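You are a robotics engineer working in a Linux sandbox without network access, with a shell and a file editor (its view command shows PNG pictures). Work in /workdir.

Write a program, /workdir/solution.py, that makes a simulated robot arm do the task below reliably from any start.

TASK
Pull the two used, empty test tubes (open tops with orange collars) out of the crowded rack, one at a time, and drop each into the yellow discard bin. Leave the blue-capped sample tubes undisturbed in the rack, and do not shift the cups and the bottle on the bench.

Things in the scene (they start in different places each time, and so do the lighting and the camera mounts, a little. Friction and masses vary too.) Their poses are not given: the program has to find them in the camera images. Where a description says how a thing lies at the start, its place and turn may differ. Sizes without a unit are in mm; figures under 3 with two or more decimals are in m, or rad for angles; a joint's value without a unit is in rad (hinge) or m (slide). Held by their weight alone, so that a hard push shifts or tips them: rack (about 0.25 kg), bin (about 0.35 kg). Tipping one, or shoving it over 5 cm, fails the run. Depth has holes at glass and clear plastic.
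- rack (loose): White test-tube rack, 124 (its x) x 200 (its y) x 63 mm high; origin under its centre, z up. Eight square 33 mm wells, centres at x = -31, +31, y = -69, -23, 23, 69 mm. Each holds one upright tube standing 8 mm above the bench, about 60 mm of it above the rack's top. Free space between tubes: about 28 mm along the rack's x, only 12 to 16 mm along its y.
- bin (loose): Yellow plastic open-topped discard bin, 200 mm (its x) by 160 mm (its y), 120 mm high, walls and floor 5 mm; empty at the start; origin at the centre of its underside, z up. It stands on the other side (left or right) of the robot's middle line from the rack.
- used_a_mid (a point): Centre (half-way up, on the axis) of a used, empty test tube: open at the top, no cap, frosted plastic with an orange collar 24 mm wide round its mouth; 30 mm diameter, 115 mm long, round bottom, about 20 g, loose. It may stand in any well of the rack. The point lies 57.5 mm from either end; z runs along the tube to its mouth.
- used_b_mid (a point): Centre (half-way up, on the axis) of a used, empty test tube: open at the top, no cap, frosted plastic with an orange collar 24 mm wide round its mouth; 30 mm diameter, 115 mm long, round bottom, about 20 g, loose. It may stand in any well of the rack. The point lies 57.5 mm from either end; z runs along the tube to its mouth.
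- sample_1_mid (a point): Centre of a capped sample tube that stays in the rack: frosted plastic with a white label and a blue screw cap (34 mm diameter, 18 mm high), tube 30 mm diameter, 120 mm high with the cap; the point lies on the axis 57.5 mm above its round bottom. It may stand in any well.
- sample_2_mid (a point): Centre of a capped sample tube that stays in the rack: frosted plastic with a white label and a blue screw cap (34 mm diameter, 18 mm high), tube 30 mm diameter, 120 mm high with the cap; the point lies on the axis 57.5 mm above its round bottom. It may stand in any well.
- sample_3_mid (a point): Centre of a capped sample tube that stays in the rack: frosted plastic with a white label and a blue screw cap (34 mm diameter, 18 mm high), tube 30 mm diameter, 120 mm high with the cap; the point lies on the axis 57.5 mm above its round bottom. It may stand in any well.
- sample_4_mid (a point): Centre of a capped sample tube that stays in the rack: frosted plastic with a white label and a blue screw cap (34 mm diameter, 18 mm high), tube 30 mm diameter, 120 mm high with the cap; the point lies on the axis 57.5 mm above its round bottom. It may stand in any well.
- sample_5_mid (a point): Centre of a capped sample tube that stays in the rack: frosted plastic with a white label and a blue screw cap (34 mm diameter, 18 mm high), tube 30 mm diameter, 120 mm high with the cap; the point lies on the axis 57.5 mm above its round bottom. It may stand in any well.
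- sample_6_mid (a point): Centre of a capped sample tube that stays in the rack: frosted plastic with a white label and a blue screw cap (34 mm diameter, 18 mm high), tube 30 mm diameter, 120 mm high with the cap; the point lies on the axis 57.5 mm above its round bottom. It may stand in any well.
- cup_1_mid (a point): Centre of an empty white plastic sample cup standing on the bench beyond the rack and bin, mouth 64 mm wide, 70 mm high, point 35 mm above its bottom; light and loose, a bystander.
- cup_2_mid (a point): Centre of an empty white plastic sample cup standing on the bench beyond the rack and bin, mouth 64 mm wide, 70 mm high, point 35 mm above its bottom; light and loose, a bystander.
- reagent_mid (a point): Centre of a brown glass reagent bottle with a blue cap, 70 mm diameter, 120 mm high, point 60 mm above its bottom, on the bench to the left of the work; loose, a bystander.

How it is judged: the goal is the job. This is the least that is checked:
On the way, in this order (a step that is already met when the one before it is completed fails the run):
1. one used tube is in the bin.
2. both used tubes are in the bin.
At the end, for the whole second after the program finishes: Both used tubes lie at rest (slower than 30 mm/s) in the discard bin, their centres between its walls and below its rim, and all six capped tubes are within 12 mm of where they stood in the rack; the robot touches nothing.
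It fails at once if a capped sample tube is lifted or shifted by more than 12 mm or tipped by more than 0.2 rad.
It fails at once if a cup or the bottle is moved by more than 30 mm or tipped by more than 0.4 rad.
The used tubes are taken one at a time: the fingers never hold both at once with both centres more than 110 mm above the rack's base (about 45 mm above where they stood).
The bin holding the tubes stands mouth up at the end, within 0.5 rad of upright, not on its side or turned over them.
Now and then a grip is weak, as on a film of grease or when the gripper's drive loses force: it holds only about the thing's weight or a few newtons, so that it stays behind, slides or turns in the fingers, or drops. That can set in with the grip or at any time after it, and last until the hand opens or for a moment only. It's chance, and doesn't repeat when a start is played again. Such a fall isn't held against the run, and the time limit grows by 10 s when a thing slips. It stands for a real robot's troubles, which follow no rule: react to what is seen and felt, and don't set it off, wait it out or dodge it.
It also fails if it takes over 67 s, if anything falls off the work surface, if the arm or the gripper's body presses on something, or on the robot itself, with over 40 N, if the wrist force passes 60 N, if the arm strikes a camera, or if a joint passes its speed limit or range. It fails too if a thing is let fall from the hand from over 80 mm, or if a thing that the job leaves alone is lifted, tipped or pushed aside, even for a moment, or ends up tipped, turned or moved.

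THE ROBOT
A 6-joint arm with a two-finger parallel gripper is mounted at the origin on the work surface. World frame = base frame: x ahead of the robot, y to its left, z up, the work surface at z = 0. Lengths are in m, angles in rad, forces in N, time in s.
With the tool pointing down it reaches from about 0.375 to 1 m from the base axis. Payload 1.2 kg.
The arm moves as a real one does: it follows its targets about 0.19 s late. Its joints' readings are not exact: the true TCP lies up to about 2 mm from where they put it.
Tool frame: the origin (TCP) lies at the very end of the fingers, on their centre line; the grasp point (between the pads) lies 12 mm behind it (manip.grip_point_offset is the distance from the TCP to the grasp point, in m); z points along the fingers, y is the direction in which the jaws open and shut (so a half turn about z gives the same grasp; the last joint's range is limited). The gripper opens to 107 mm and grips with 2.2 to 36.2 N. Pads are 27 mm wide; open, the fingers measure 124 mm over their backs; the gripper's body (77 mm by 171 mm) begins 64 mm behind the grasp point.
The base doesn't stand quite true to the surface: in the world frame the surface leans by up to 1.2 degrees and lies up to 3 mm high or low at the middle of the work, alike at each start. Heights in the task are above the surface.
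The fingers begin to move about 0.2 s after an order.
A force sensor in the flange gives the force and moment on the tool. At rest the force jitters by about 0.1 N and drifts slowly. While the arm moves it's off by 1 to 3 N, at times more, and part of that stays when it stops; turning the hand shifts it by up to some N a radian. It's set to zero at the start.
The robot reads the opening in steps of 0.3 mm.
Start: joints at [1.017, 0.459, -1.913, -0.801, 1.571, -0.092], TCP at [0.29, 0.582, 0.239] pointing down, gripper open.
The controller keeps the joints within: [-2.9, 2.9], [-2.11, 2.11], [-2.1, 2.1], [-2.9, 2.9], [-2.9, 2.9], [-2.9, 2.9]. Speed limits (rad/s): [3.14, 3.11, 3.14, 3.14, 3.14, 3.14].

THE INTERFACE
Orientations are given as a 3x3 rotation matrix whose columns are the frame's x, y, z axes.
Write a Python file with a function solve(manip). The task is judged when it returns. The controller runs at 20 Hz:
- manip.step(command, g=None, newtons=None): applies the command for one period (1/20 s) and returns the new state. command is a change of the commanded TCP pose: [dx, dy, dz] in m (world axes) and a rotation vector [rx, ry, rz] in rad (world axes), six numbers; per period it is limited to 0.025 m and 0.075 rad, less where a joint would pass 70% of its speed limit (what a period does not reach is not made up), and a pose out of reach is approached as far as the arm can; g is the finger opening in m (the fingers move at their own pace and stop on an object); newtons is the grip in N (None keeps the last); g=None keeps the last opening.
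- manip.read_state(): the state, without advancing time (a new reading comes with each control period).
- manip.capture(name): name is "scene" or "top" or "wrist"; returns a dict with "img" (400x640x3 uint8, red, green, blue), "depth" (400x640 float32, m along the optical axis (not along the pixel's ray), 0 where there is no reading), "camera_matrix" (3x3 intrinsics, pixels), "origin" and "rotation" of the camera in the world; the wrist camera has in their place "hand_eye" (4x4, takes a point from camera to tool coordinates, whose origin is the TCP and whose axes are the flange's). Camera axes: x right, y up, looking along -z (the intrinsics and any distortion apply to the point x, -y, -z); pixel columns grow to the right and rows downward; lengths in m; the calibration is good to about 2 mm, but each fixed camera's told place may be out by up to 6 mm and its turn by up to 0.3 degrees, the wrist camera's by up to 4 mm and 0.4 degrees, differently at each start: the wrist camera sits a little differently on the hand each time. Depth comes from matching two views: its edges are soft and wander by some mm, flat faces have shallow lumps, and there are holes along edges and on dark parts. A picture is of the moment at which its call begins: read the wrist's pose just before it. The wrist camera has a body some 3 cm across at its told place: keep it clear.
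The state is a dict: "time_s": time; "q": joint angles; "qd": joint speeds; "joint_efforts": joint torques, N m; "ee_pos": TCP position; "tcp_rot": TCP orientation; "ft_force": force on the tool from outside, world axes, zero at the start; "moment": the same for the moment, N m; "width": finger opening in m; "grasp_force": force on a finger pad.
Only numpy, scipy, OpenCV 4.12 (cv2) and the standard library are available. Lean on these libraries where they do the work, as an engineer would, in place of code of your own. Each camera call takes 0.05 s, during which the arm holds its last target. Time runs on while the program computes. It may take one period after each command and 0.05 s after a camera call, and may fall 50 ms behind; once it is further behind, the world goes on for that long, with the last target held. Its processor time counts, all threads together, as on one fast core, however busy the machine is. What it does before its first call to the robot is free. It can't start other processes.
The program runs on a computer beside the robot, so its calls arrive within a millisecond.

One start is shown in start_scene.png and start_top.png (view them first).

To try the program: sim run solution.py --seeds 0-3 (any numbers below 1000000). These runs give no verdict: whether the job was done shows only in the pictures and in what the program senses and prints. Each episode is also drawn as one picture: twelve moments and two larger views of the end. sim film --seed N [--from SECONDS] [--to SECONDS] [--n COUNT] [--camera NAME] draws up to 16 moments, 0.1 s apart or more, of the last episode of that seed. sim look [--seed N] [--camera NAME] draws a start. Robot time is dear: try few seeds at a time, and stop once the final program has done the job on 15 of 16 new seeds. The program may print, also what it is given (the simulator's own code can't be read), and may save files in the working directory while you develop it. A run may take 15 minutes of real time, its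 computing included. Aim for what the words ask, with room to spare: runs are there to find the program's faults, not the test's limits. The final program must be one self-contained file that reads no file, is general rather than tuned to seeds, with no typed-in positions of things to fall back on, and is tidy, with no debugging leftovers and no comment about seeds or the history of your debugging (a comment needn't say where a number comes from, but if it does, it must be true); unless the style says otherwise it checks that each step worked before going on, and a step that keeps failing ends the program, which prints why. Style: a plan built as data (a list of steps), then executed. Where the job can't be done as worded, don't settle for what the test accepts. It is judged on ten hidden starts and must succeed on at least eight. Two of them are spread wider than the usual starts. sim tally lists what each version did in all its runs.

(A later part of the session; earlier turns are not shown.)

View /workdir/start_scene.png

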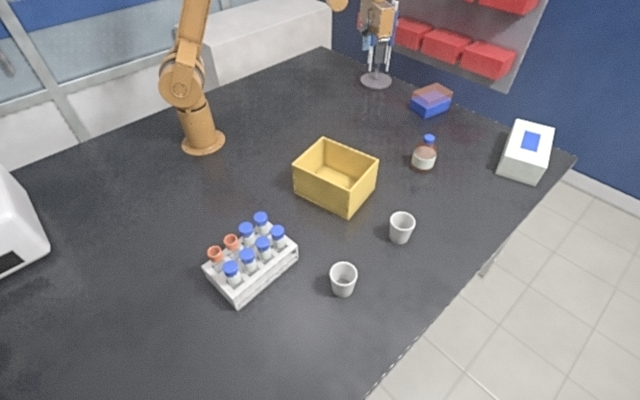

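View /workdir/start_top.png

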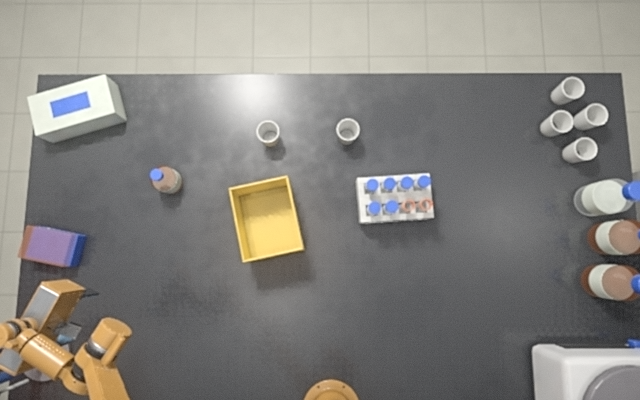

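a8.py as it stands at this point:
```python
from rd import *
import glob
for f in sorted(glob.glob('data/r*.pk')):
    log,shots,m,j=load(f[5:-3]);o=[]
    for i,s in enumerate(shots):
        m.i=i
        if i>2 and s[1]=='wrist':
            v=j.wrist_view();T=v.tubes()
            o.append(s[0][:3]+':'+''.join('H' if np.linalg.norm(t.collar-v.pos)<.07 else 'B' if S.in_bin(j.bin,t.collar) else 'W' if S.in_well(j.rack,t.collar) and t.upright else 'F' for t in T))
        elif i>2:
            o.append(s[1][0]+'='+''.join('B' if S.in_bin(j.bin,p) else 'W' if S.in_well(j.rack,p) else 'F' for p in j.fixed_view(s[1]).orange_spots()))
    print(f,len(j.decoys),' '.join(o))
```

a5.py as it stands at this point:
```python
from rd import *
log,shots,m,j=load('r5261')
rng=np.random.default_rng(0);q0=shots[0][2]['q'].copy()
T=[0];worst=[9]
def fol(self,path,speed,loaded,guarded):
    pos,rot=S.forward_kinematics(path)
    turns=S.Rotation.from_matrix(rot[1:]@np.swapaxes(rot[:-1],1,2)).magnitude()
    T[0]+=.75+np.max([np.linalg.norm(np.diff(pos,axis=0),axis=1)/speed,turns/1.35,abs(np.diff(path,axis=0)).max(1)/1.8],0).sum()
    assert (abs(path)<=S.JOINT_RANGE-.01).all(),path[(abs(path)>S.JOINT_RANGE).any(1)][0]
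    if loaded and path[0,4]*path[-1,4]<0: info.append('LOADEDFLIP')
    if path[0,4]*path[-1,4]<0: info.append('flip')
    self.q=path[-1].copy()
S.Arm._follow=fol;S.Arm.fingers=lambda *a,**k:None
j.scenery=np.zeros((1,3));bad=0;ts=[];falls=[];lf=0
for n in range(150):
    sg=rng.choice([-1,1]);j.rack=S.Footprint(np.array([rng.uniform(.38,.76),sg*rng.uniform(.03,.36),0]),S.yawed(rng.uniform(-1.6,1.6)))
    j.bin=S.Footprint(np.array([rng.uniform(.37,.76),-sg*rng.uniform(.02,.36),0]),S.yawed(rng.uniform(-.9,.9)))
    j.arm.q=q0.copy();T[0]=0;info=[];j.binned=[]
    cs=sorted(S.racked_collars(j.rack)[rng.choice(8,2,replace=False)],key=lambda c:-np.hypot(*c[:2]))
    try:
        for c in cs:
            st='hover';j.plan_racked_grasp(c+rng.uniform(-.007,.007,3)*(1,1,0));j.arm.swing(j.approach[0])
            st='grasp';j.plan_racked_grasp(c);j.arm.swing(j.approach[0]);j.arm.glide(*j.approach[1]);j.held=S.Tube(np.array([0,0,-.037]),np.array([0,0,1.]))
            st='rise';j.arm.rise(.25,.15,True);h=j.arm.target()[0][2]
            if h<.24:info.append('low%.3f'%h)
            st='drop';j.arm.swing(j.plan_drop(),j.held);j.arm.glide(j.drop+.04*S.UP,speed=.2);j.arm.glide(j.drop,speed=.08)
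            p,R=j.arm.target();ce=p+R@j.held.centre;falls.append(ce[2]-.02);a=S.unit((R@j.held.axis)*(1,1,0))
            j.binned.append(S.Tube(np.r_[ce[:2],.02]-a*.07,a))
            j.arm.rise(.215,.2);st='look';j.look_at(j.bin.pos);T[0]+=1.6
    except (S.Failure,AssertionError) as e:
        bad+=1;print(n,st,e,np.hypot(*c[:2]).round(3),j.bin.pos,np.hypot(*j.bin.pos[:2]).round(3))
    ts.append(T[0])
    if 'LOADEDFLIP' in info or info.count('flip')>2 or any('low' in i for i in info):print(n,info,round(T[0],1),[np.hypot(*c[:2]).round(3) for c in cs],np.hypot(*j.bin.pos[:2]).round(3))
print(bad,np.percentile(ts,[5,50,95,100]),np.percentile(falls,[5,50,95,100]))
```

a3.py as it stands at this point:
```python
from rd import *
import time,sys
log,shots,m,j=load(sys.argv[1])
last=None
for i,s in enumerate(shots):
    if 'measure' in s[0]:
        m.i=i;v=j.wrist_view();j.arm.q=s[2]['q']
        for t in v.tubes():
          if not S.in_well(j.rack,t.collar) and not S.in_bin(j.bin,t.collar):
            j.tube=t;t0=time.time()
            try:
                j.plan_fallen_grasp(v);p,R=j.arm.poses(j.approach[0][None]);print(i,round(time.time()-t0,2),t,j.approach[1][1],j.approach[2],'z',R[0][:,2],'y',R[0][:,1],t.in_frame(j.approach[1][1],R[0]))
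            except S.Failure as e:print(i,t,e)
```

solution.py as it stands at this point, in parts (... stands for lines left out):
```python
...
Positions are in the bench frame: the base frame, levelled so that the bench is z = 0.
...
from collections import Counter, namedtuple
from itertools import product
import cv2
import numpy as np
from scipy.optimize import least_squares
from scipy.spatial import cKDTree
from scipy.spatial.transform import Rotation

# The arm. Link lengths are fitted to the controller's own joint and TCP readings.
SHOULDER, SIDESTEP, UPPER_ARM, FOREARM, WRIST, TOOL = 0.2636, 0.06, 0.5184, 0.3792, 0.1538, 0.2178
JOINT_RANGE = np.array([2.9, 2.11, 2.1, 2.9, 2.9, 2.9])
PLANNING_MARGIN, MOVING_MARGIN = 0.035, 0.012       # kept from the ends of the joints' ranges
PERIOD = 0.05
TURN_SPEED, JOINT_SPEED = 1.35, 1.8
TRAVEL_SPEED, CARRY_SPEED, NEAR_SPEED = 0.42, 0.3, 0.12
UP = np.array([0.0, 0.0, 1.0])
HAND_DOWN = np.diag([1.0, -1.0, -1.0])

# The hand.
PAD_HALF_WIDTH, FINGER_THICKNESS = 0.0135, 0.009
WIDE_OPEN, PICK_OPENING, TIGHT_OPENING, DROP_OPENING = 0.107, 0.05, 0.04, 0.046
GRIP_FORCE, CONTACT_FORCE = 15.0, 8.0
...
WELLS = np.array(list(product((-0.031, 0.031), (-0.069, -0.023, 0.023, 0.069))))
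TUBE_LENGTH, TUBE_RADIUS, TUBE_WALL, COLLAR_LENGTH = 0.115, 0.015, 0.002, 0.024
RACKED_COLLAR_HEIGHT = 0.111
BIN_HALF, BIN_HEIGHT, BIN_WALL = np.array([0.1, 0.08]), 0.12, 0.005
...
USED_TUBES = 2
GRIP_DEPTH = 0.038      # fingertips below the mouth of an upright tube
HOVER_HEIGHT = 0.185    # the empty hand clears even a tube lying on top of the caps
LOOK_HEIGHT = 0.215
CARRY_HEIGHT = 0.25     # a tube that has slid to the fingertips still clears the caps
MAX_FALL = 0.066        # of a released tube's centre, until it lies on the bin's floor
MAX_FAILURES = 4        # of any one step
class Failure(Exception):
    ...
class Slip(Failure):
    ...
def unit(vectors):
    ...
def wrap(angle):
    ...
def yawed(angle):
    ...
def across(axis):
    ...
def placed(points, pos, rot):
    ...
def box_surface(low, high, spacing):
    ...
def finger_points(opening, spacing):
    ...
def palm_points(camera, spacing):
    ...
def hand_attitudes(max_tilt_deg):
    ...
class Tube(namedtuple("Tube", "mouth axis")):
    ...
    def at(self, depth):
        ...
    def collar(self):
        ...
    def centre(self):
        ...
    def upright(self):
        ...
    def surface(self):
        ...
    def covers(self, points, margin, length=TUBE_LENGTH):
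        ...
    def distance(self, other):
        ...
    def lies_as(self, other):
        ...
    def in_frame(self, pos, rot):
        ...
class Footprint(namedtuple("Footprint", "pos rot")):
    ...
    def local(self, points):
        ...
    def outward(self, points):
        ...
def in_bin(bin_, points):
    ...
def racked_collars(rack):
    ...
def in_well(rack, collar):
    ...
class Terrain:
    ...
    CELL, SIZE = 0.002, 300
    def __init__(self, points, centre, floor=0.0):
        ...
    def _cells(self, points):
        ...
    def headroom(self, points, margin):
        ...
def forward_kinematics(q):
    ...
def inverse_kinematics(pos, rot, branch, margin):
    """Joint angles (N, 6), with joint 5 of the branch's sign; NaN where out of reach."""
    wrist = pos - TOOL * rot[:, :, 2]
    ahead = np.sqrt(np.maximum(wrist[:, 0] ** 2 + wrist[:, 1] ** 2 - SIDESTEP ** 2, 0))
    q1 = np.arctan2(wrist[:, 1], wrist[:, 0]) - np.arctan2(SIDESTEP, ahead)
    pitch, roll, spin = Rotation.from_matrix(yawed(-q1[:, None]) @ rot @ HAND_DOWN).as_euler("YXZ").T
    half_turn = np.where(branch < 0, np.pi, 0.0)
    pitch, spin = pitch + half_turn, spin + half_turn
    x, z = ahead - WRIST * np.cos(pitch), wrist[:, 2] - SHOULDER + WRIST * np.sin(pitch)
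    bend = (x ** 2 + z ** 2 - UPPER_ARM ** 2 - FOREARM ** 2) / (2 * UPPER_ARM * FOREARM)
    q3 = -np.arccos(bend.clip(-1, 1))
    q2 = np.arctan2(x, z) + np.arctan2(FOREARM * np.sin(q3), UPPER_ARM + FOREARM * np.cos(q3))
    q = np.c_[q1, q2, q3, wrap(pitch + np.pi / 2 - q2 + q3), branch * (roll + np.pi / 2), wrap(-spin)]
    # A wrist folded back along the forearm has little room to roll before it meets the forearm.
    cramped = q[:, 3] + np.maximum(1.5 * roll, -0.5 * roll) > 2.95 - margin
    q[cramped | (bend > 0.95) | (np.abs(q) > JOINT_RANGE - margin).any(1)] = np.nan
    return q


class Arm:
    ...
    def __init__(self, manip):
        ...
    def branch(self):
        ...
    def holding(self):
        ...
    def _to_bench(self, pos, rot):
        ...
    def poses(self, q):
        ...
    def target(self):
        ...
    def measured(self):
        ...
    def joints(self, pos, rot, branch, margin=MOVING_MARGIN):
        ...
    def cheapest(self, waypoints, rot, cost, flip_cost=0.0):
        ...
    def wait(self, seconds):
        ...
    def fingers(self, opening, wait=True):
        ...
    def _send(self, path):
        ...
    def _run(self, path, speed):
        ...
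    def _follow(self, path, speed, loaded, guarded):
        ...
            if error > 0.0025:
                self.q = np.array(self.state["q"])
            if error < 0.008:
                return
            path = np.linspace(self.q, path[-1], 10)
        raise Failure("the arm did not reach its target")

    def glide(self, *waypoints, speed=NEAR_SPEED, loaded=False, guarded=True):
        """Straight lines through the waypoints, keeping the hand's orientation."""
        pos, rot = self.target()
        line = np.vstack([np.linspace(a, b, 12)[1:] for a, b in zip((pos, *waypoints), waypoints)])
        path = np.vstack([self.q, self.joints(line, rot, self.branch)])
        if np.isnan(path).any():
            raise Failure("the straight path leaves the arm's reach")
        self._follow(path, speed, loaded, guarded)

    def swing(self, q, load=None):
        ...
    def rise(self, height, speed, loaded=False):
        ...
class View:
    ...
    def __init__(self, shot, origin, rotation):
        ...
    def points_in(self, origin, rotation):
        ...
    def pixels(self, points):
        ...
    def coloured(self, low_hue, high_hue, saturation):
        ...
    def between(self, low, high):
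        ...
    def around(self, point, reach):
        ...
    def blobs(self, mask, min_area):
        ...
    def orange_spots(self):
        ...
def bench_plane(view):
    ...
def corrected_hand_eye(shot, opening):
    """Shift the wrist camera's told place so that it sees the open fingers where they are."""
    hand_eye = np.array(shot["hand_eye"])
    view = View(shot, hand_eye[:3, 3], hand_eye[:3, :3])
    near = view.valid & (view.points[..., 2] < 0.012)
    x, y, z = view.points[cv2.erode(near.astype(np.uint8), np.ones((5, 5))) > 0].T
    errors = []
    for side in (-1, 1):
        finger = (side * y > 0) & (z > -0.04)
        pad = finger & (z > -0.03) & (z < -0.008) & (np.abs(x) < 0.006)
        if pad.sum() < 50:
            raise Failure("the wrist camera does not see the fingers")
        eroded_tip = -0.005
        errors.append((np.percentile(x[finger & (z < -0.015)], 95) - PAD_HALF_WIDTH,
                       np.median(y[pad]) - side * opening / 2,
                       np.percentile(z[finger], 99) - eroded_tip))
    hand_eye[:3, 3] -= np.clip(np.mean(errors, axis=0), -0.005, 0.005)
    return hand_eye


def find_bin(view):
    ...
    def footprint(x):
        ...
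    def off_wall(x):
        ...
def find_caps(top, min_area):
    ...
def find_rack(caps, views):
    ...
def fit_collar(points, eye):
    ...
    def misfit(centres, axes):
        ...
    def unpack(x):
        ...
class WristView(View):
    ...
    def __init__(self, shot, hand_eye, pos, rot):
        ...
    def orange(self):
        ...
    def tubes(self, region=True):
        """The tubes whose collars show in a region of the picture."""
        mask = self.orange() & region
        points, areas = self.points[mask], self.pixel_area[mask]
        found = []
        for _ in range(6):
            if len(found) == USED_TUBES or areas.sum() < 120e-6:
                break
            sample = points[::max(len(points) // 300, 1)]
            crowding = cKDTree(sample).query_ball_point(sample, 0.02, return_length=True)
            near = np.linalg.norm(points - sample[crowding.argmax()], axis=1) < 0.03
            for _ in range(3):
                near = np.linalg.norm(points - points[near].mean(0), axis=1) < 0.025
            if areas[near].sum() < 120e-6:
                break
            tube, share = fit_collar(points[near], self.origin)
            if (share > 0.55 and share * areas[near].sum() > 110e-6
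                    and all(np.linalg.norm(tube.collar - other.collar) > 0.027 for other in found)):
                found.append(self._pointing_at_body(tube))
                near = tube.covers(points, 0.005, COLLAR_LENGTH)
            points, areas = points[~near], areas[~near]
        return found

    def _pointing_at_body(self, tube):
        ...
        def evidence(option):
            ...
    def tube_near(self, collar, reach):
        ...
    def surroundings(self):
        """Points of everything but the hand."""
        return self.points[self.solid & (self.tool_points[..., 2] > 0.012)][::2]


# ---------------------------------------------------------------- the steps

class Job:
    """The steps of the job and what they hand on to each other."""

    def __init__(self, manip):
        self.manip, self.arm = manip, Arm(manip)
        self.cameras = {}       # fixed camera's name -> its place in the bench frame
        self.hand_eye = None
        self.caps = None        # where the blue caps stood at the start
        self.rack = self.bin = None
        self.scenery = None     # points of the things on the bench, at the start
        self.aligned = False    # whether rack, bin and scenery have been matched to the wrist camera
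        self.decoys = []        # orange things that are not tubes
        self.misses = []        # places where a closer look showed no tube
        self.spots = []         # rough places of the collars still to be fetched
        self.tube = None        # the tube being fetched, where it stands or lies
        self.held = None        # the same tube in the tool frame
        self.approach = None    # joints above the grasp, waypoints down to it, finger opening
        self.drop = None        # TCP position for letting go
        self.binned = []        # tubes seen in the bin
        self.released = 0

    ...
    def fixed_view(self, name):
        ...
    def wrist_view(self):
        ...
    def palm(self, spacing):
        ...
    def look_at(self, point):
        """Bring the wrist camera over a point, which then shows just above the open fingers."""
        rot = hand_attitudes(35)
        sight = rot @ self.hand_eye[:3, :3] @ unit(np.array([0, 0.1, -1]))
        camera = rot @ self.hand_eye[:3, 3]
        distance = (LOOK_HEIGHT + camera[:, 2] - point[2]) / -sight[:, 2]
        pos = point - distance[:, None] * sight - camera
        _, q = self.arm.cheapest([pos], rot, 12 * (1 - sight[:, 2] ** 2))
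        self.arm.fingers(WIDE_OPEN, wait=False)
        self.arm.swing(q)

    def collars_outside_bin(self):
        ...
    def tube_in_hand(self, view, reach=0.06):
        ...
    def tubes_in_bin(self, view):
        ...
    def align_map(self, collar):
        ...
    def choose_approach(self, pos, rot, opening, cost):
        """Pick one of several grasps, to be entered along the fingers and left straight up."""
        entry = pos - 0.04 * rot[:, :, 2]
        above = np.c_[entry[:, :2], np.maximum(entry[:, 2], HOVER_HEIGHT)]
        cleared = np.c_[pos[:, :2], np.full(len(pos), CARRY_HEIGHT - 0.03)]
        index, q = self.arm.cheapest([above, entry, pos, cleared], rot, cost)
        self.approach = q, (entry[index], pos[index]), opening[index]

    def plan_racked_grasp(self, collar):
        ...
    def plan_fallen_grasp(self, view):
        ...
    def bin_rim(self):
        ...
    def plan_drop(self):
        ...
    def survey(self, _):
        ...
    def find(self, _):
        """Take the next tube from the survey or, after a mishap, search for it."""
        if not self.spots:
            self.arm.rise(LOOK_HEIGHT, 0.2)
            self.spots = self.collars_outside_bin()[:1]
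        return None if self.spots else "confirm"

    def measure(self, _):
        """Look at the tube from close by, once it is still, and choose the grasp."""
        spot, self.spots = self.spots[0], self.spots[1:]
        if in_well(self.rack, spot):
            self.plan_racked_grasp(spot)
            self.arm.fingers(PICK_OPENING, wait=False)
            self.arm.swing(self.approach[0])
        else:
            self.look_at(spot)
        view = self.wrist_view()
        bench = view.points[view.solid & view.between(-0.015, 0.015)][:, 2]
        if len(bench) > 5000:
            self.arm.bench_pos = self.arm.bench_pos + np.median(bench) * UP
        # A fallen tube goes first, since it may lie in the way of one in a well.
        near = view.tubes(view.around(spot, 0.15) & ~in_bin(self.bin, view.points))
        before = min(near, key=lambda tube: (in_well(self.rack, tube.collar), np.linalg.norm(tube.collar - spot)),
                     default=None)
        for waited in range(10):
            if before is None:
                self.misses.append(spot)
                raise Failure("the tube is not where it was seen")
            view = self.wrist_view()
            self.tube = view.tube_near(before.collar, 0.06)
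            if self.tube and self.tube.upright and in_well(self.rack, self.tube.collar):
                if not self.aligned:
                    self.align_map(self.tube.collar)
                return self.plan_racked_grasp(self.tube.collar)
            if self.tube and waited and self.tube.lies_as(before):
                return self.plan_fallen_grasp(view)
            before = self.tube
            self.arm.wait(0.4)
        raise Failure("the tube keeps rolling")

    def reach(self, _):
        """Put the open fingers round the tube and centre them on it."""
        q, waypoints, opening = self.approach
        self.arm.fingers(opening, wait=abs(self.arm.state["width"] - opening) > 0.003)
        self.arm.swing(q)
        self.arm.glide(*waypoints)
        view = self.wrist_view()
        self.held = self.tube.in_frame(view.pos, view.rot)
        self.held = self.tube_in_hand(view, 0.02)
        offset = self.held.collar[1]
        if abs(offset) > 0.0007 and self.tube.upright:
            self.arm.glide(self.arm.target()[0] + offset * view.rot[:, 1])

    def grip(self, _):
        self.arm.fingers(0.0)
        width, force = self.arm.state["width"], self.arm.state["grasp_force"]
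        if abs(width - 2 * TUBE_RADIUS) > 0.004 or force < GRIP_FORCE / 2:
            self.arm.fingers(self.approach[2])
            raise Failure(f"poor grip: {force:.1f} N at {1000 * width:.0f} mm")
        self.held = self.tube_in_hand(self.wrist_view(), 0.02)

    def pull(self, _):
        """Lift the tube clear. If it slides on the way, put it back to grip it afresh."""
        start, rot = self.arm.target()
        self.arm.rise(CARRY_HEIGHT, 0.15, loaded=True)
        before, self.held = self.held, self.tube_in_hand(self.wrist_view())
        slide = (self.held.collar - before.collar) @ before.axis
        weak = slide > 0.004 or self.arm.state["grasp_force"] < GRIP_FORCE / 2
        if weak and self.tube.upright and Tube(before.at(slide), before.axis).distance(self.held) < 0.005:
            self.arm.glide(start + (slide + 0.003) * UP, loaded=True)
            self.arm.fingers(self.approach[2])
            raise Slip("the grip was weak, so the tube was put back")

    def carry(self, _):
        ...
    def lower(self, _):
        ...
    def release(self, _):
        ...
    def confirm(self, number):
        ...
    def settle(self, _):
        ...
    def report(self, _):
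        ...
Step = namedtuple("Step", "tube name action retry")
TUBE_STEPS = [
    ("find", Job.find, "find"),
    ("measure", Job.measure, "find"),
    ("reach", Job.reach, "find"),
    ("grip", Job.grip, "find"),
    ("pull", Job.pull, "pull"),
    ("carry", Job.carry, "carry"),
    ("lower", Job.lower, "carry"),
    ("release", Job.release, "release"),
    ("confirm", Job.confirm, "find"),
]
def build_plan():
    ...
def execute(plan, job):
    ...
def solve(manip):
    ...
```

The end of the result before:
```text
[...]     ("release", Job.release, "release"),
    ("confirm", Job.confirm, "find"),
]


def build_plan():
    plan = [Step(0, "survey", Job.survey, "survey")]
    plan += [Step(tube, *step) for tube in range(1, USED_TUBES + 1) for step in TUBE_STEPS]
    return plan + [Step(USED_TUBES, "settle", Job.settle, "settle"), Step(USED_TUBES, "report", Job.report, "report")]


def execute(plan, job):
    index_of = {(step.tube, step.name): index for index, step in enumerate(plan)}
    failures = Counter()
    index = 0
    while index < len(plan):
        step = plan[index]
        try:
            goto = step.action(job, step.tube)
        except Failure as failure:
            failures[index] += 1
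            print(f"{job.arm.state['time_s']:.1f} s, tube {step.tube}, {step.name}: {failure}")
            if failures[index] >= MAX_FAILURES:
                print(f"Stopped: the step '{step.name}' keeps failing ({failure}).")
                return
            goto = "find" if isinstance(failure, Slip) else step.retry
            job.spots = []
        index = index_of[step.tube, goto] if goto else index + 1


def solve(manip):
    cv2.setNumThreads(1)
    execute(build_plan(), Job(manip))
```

```bash
cd /workdir; python3 - <<'E'
s=open('solution.py').read()
def rep(a,b):
    global s
    assert s.count(a)==1,a
    s=s.replace(a,b)
rep("        start, rot = self.arm.target()\n        self.arm.rise","        self.arm.rise")
rep("            self.arm.glide(start + (slide + 0.003) * UP, loaded=True)\n            self.arm.fingers(self.approach[2])",
"            height = self.approach.grasp[2] + slide + 0.003\n            self.arm.glide(np.r_[self.arm.target()[0][:2], height], loaded=True)\n            self.arm.fingers(self.approach.opening)")
rep("self.arm.fingers(self.approach[2])","self.arm.fingers(self.approach.opening)")
rep("self.arm.swing(self.approach[0])","self.arm.swing(self.approach.above)")
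rep("self.approach = q, (entry[index], pos[index]), opening[index]","self.approach = Approach(q, entry[index], pos[index], opening[index])")
rep("        q, waypoints, opening = self.approach\n","        above, entry, grasp, opening = self.approach\n")
rep("        self.arm.swing(q)\n        self.arm.glide(*waypoints)","        self.arm.swing(above)\n        self.arm.glide(entry, grasp)")
rep("        self.approach = None    # joints above the grasp, waypoints down to it, finger opening\n","        self.approach = None\n")
rep("class Job:\n",'''# The joints above a grasp, the TCP positions on the way in and at the grasp, and the finger opening.
Approach = namedtuple("Approach", "above entry grasp opening")


class Job:
''')
rep('''            if areas[near].sum() < 120e-6:
                break
            tube, share = fit_collar(points[near], self.origin)
''','''            tube, share = fit_collar(points[near], self.origin) if near.sum() > 30 else (None, 0.0)
''')
rep('''    q[cramped | (bend''','''    wrist_too_low = SHOULDER + z < WRIST_CLEARANCE
    q[cramped | wrist_too_low | (bend''')
rep("PERIOD = 0.05\n","WRIST_CLEARANCE = 0.19                              # keeps joint 4's housing above the things on the bench\nPERIOD = 0.05\n")
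rep("        eroded_tip = -0.005\n","        eroded_tip = -0.005     # the eroded outline ends short of the fingertips\n")
rep("def glide(self, *waypoints","def glide(self, *waypoints")
open('solution.py','w').write(s)
E
sed -i 's/j.arm.glide(\*j.approach\[1\])/j.arm.glide(*j.approach[1:3])/' a5.py; python3 a5.py; python3 a8.py | cut -c1-200; sed -i 's/j.approach\[1\]\[1\]/j.approach.grasp/g; s/j.approach\[2\]/j.approach.opening/' a3.py; for t in r4728 r5789 r5861; do python3 a3.py $t | cut -c1-220 | sed -n '1p;$p'; done; sim run solution.py --seeds 100-103
```

```text
67 ['LOADEDFLIP', 'flip', 'flip', 'LOADEDFLIP', 'flip'] 35.9 [np.float64(0.757), np.float64(0.696)] 0.405
74 ['LOADEDFLIP', 'flip'] 33.7 [np.float64(0.712), np.float64(0.625)] 0.395
86 ['LOADEDFLIP', 'flip', 'flip', 'LOADEDFLIP', 'flip'] 35.0 [np.float64(0.74), np.float64(0.647)] 0.405
103 ['LOADEDFLIP', 'flip', 'flip', 'LOADEDFLIP', 'flip'] 38.9 [np.float64(0.856), np.float64(0.745)] 0.404
0 [29.8709 32.7762 35.7778 38.8587] [0.0487 0.0487 0.0535 0.0605]
data/r4514.pk 0 1me:W 1me:W 1re:H 1gr:H 1pu:H 1fi: t=F s=WF 1me:F 1me:F 1me:F 1re:H 1gr:H 1pu:H 1ca:H 1co:B 2fi:B t= s=W 2me:W 2me:W 2re:H 2gr:H 2pu:H 2ca:H 2co:BB 2se:BB 2se:BB 2se:BB 2se:BB
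data/r4621.pk 0 1me:WW 1me:WW 1re:WH 1gr:WH 1pu:HW 1fi:B t= s=W 1me:W 1me:W 1re:H 1gr:H 1pu:H 1ca:HB 1ca:HB 1co:BB 2co:BB 2se:BB 2se:BB 2se:BB 2se:BB
data/r4728.pk 0 1me:WW 1me:WW 1re:HW 1gr:HW 1pu:HW 1fi:F t=F s=WF 1me:FW 1me:FW 1me:FW 1fi:FW t= s=F 1me:FW 1me:FW 1me:FW 1fi:FW t= s=F 1me:FW 1me:FW 1me:FW 1fi:FW t= s=F 1me:FW 1me:FW 1me:FW 1me:FW 1
data/r5209.pk 0 1me:W 1me:W 1re:H 1gr:H 1pu:H 1ca:HW 1co:B 2me:W 2me:W 2re:H 2gr:H 2pu:H 2ca:HB 2co:BB 2se:BB 2se:BB 2se:BB 2se:BB 2se:BB 2se:BB 2se:BB 2se:BB 2se:BB
data/r5248.pk 0 1me:W 1me:W 1re:H 1gr:H 1pu:W 1fi:W t=W s=WW 1me:W 1me:W 1re:H 1gr:H 1pu:H 1ca:H 1co:B 2fi:B t= s=WB 2me:W 2me:W 2re:H 2gr:H 2pu:H 2fi:W t=B s=WB 2me:W 2me:W 2re:H 2gr:H 2pu:H 2ca:H 2c
data/r5261.pk 0 1me:WW 1me:WW 1re:WH 1gr:WH 1pu:HW 1fi: t=W s=WB 1me:W 1me:W 1re:H 1gr:H 1pu:H 1ca:HB 1ca:HB 1co:BB 2co:BB 2se:BB 2se:BB 2se:BB 2se:BB
data/r5312.pk 0 1me:WH 1me:WH 1re:WH 1gr:WH 1pu:HW 1fi:F t=F s=FW 1me:F 1me:F 1me:F 1re:H 1gr:H 1pu:H 1ca:H 1co:B 2fi:B t= s=W 2me:W 2me:W 2re:H 2gr:H 2pu:H 2ca:HB 2ca:HB 2co:BB 2se:BB 2se:BB 2se:BB 2
data/r5709.pk 0 1me:W 1me:W 1re:H 1gr:H 1fi:WW t= s=WWW 1me:WW 1me:WW 1re:WH 1gr:WH 1pu:HW 1ca:H 1co:B 2fi:B t= s=BW 2me:W 2me:W 2re:H 2gr:H 2pu:H 2fi:W t=B s=BW 2me:W 2me:W 2re:H 2gr:H 2pu:H 2ca:HB 2
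data/r5789.pk 0 1me:WW 1me:WW 1re:HH 1gr:HH 1pu:HW 1fi:F t=F s=WF 1me:F 1me:F 1me:F 1re:H 1gr:H 1pu:H 1ca:H 1co:B 2fi:B t=B s=WB 2me:W 2me:W 2re:H 2gr:H 2pu:H 2fi:FB t=B s=FB 2me:FB 2me:FB 2me:FB 2re:
data/r5861.pk 0 1me:W 1me:W 1re:H 1gr:H 1fi:W t= s=WF 1me:W 1me:W 1re:H 1gr:H 1pu:H 1fi:W t= s=WFF 1me:WF 1me:WF 1me:WF 1me:WF 1me:WF 1re:H 1gr:H 1pu:H 1ca:HW 1co:B 2fi:B t=B s=W 2me:W 2me:W 2re:H 2gr
data/r6113.pk 0 1me:WH 1me:WH 1re:WH 1gr:WH 1pu:HW 1ca:H 1co:B 2me:W 2me:W 2re:H 2gr:H 2pu:H 2ca:H 2co:BB 2se:BB 2se:BB 2se:BB 2se:BB 2se:BB 2se:BB 2se:BB 2se:BB 2se:BB 2se:BB 2se:BB 2se:BB 2se:BB 2se
data/r6189.pk 0 1me:WW 1me:WW 1re:H 1gr:H 1pu:H 1fi:B t=B s=WB 1me:W 1me:W 1re:H 1gr:H 1pu:H 1ca:HB 1ca:HB 1co:BB 2co:BB 2se:BB 2se:BB 2se:BB 2se:BB
data/r6502.pk 0 1me:W 1me:W 1re:H 1gr:H 1pu:H 1fi: t= s=W 1me:W 1me:W 1re:H 1gr:H 1pu:H 1ca:H 1co:BB 2co:BB 2se:BB 2se:BB 2se:BB 2se:BB
data/r6538.pk 0 1me:W 1me:W 1re:H 1gr:H 1pu:HW 1ca:H 1co:B 2me:W 2me:W 2re:H 2gr:H 2pu:HB 2ca:HB 2co:BB 2se:BB 2se:BB 2se:BB 2se:BB 2se:BB 2se:BB 2se:BB 2se:BB 2se:BB 2se:BB 2se:BB 2se:BB 2se:BB 2se:B
11 0.15 Tube(mouth=array([ 0.5524, -0.0391,  0.0152]), axis=array([ 0.1941, -0.981 ,  0.0015])) [ 0.5548 -0.0508  0.0037] 0.05 z [-0.  0. -1.] y [ 0.981   0.1941 -0.    ] Tube(mouth=array([ 0.012 ,  0.    , -0.0115]), ax
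33 0.16 Tube(mouth=array([ 0.5527, -0.0389,  0.0152]), axis=array([ 0.2087, -0.978 ,  0.004 ])) [ 0.5552 -0.0506  0.0037] 0.05 z [ 0. -0. -1.] y [0.978  0.2087 0.    ] Tube(mouth=array([ 0.012 , -0.    , -0.0115]), axis=
11 0.13 Tube(mouth=array([0.7002, 0.0649, 0.0139]), axis=array([-0.2987, -0.9544, -0.0017])) [0.6828 0.0095 0.0023] 0.05 z [-0.  0. -1.] y [ 0.9544 -0.2987 -0.    ] Tube(mouth=array([ 0.058 , -0.    , -0.0116]), axis=arr
32 0.12 Tube(mouth=array([0.6704, 0.0395, 0.0149]), axis=array([-0.358 , -0.9336,  0.0138])) [ 0.6425 -0.0333  0.0045] 0.05 z [-0. -0. -1.] y [-0.9337  0.358   0.    ] Tube(mouth=array([-0.078 ,  0.    , -0.0104]), axis=
18 0.19 Tube(mouth=array([0.6284, 0.0497, 0.0168]), axis=array([0.8647, 0.5019, 0.0217])) [0.6786 0.0788 0.0065] 0.05 z [-0.  0. -1.] y [-0.502   0.8649  0.    ] Tube(mouth=array([ 0.058 ,  0.    , -0.0102]), axis=array(
42 0.17 Tube(mouth=array([0.5043, 0.1802, 0.0181]), axis=array([ 0.1746, -0.9846,  0.0011])) [0.5144 0.1231 0.0067] 0.05 z [-0.  0. -1.] y [ 0.9846  0.1746 -0.    ] Tube(mouth=array([ 0.058 ,  0.    , -0.0114]), axis=arr
seed 100: ran (32.22 s, 0.22 s of it while the program computed)
  peaks (forces smoothed over 0.04 s; joint_speed as a share of its limit): {'wrist_N': 1.07, 'joint_speed': 0.37}
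  printed:
    Finished at 30.8 s: 2 used tubes seen at rest in the bin; 6 blue caps in view, within 1.1 mm of their places.
seed 101: ran (32.44 s, 0.34 s of it while the program computed)
  peaks (forces smoothed over 0.04 s; joint_speed as a share of its limit): {'wrist_N': 1.11, 'joint_speed': 0.55}
  printed:
    Finished at 31.0 s: 2 used tubes seen at rest in the bin; 7 blue caps in view, within 1.7 mm of their places.
seed 102: ran (45.52 s, 0.17 s of it while the program computed)
  peaks (forces smoothed over 0.04 s; joint_speed as a share of its limit): {'wrist_N': 1.22, 'joint_speed': 0.4}
  printed:
    34.7 s, tube 2, settle: the tubes are not seen to lie still
    37.9 s, tube 2, settle: the tubes are not seen to lie still
    41.0 s, tube 2, settle: the tubes are not seen to lie still
    44.2 s, tube 2, settle: the tubes are not seen to lie still
    Stopped: the step 'settle' keeps failing (the tubes are not seen to lie still).
seed 103: ran (33.72 s, 0.27 s of it while the program computed)
  peaks (forces smoothed over 0.04 s; joint_speed as a share of its limit): {'wrist_N': 1.17, 'joint_speed': 0.53}
  printed:
    Finished at 32.3 s: 2 used tubes seen at rest in the bin; 7 blue caps in view, within 2.0 mm of their places.
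seed 100 drawn, picture: /workdir/pics/film_26_100.png
seed 101 drawn, picture: /workdir/pics/film_26_101.png
seed 102 drawn, picture: /workdir/pics/film_26_102.png
seed 103 drawn, picture: /workdir/pics/film_26_103.png
4 run
```

View /workdir/pics/film_26_102.png

```bash
cd /workdir; sim film --seed 102 --from 31 --to 45 --n 9 --camera wrist
```

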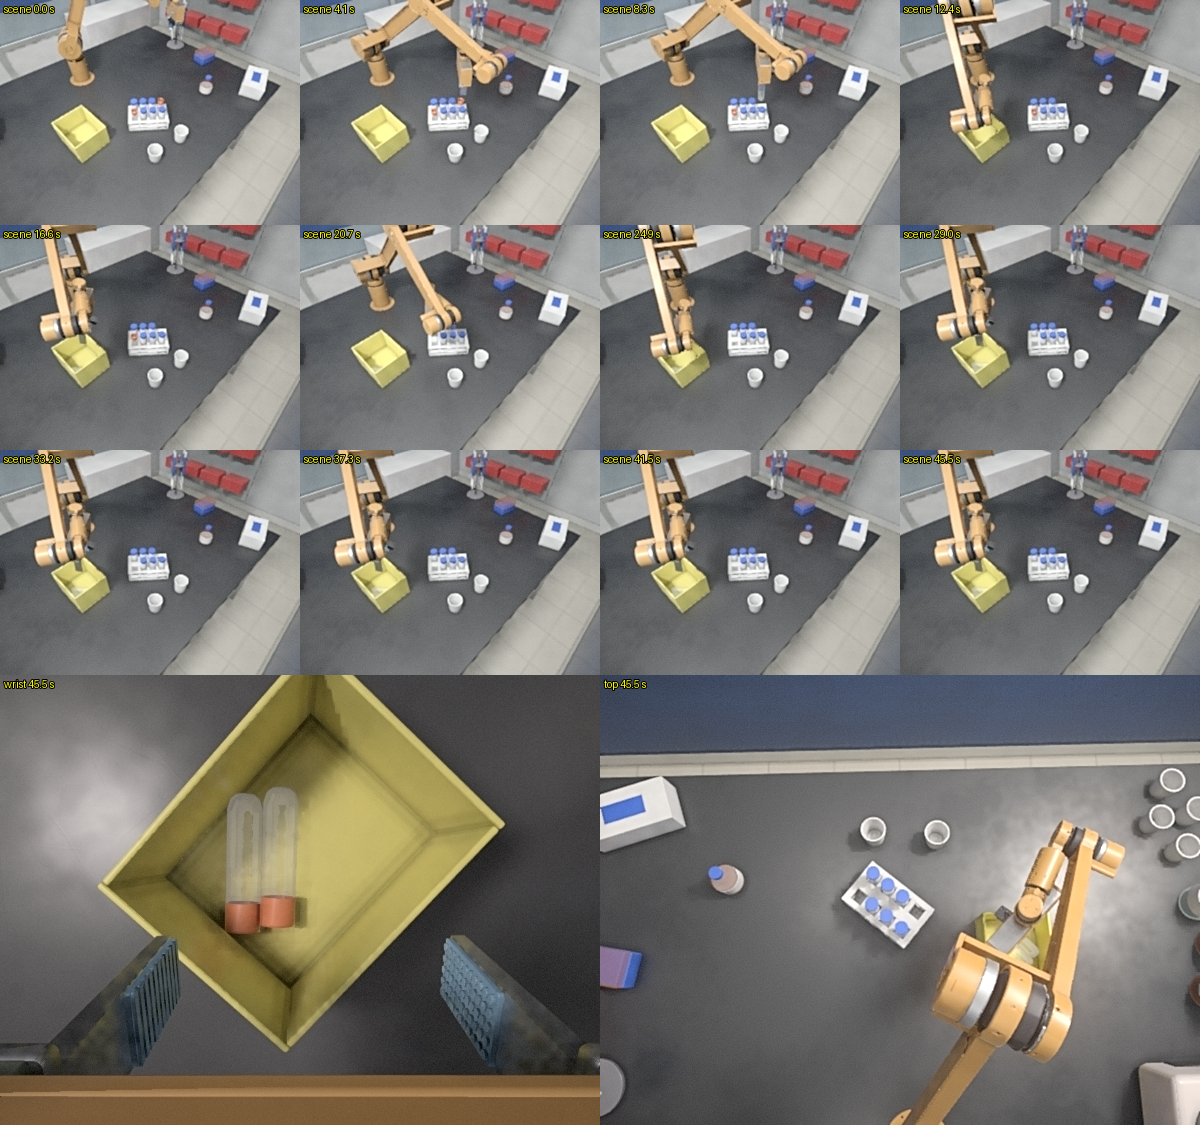

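```text
picture: /workdir/pics/part_1_102.png
```

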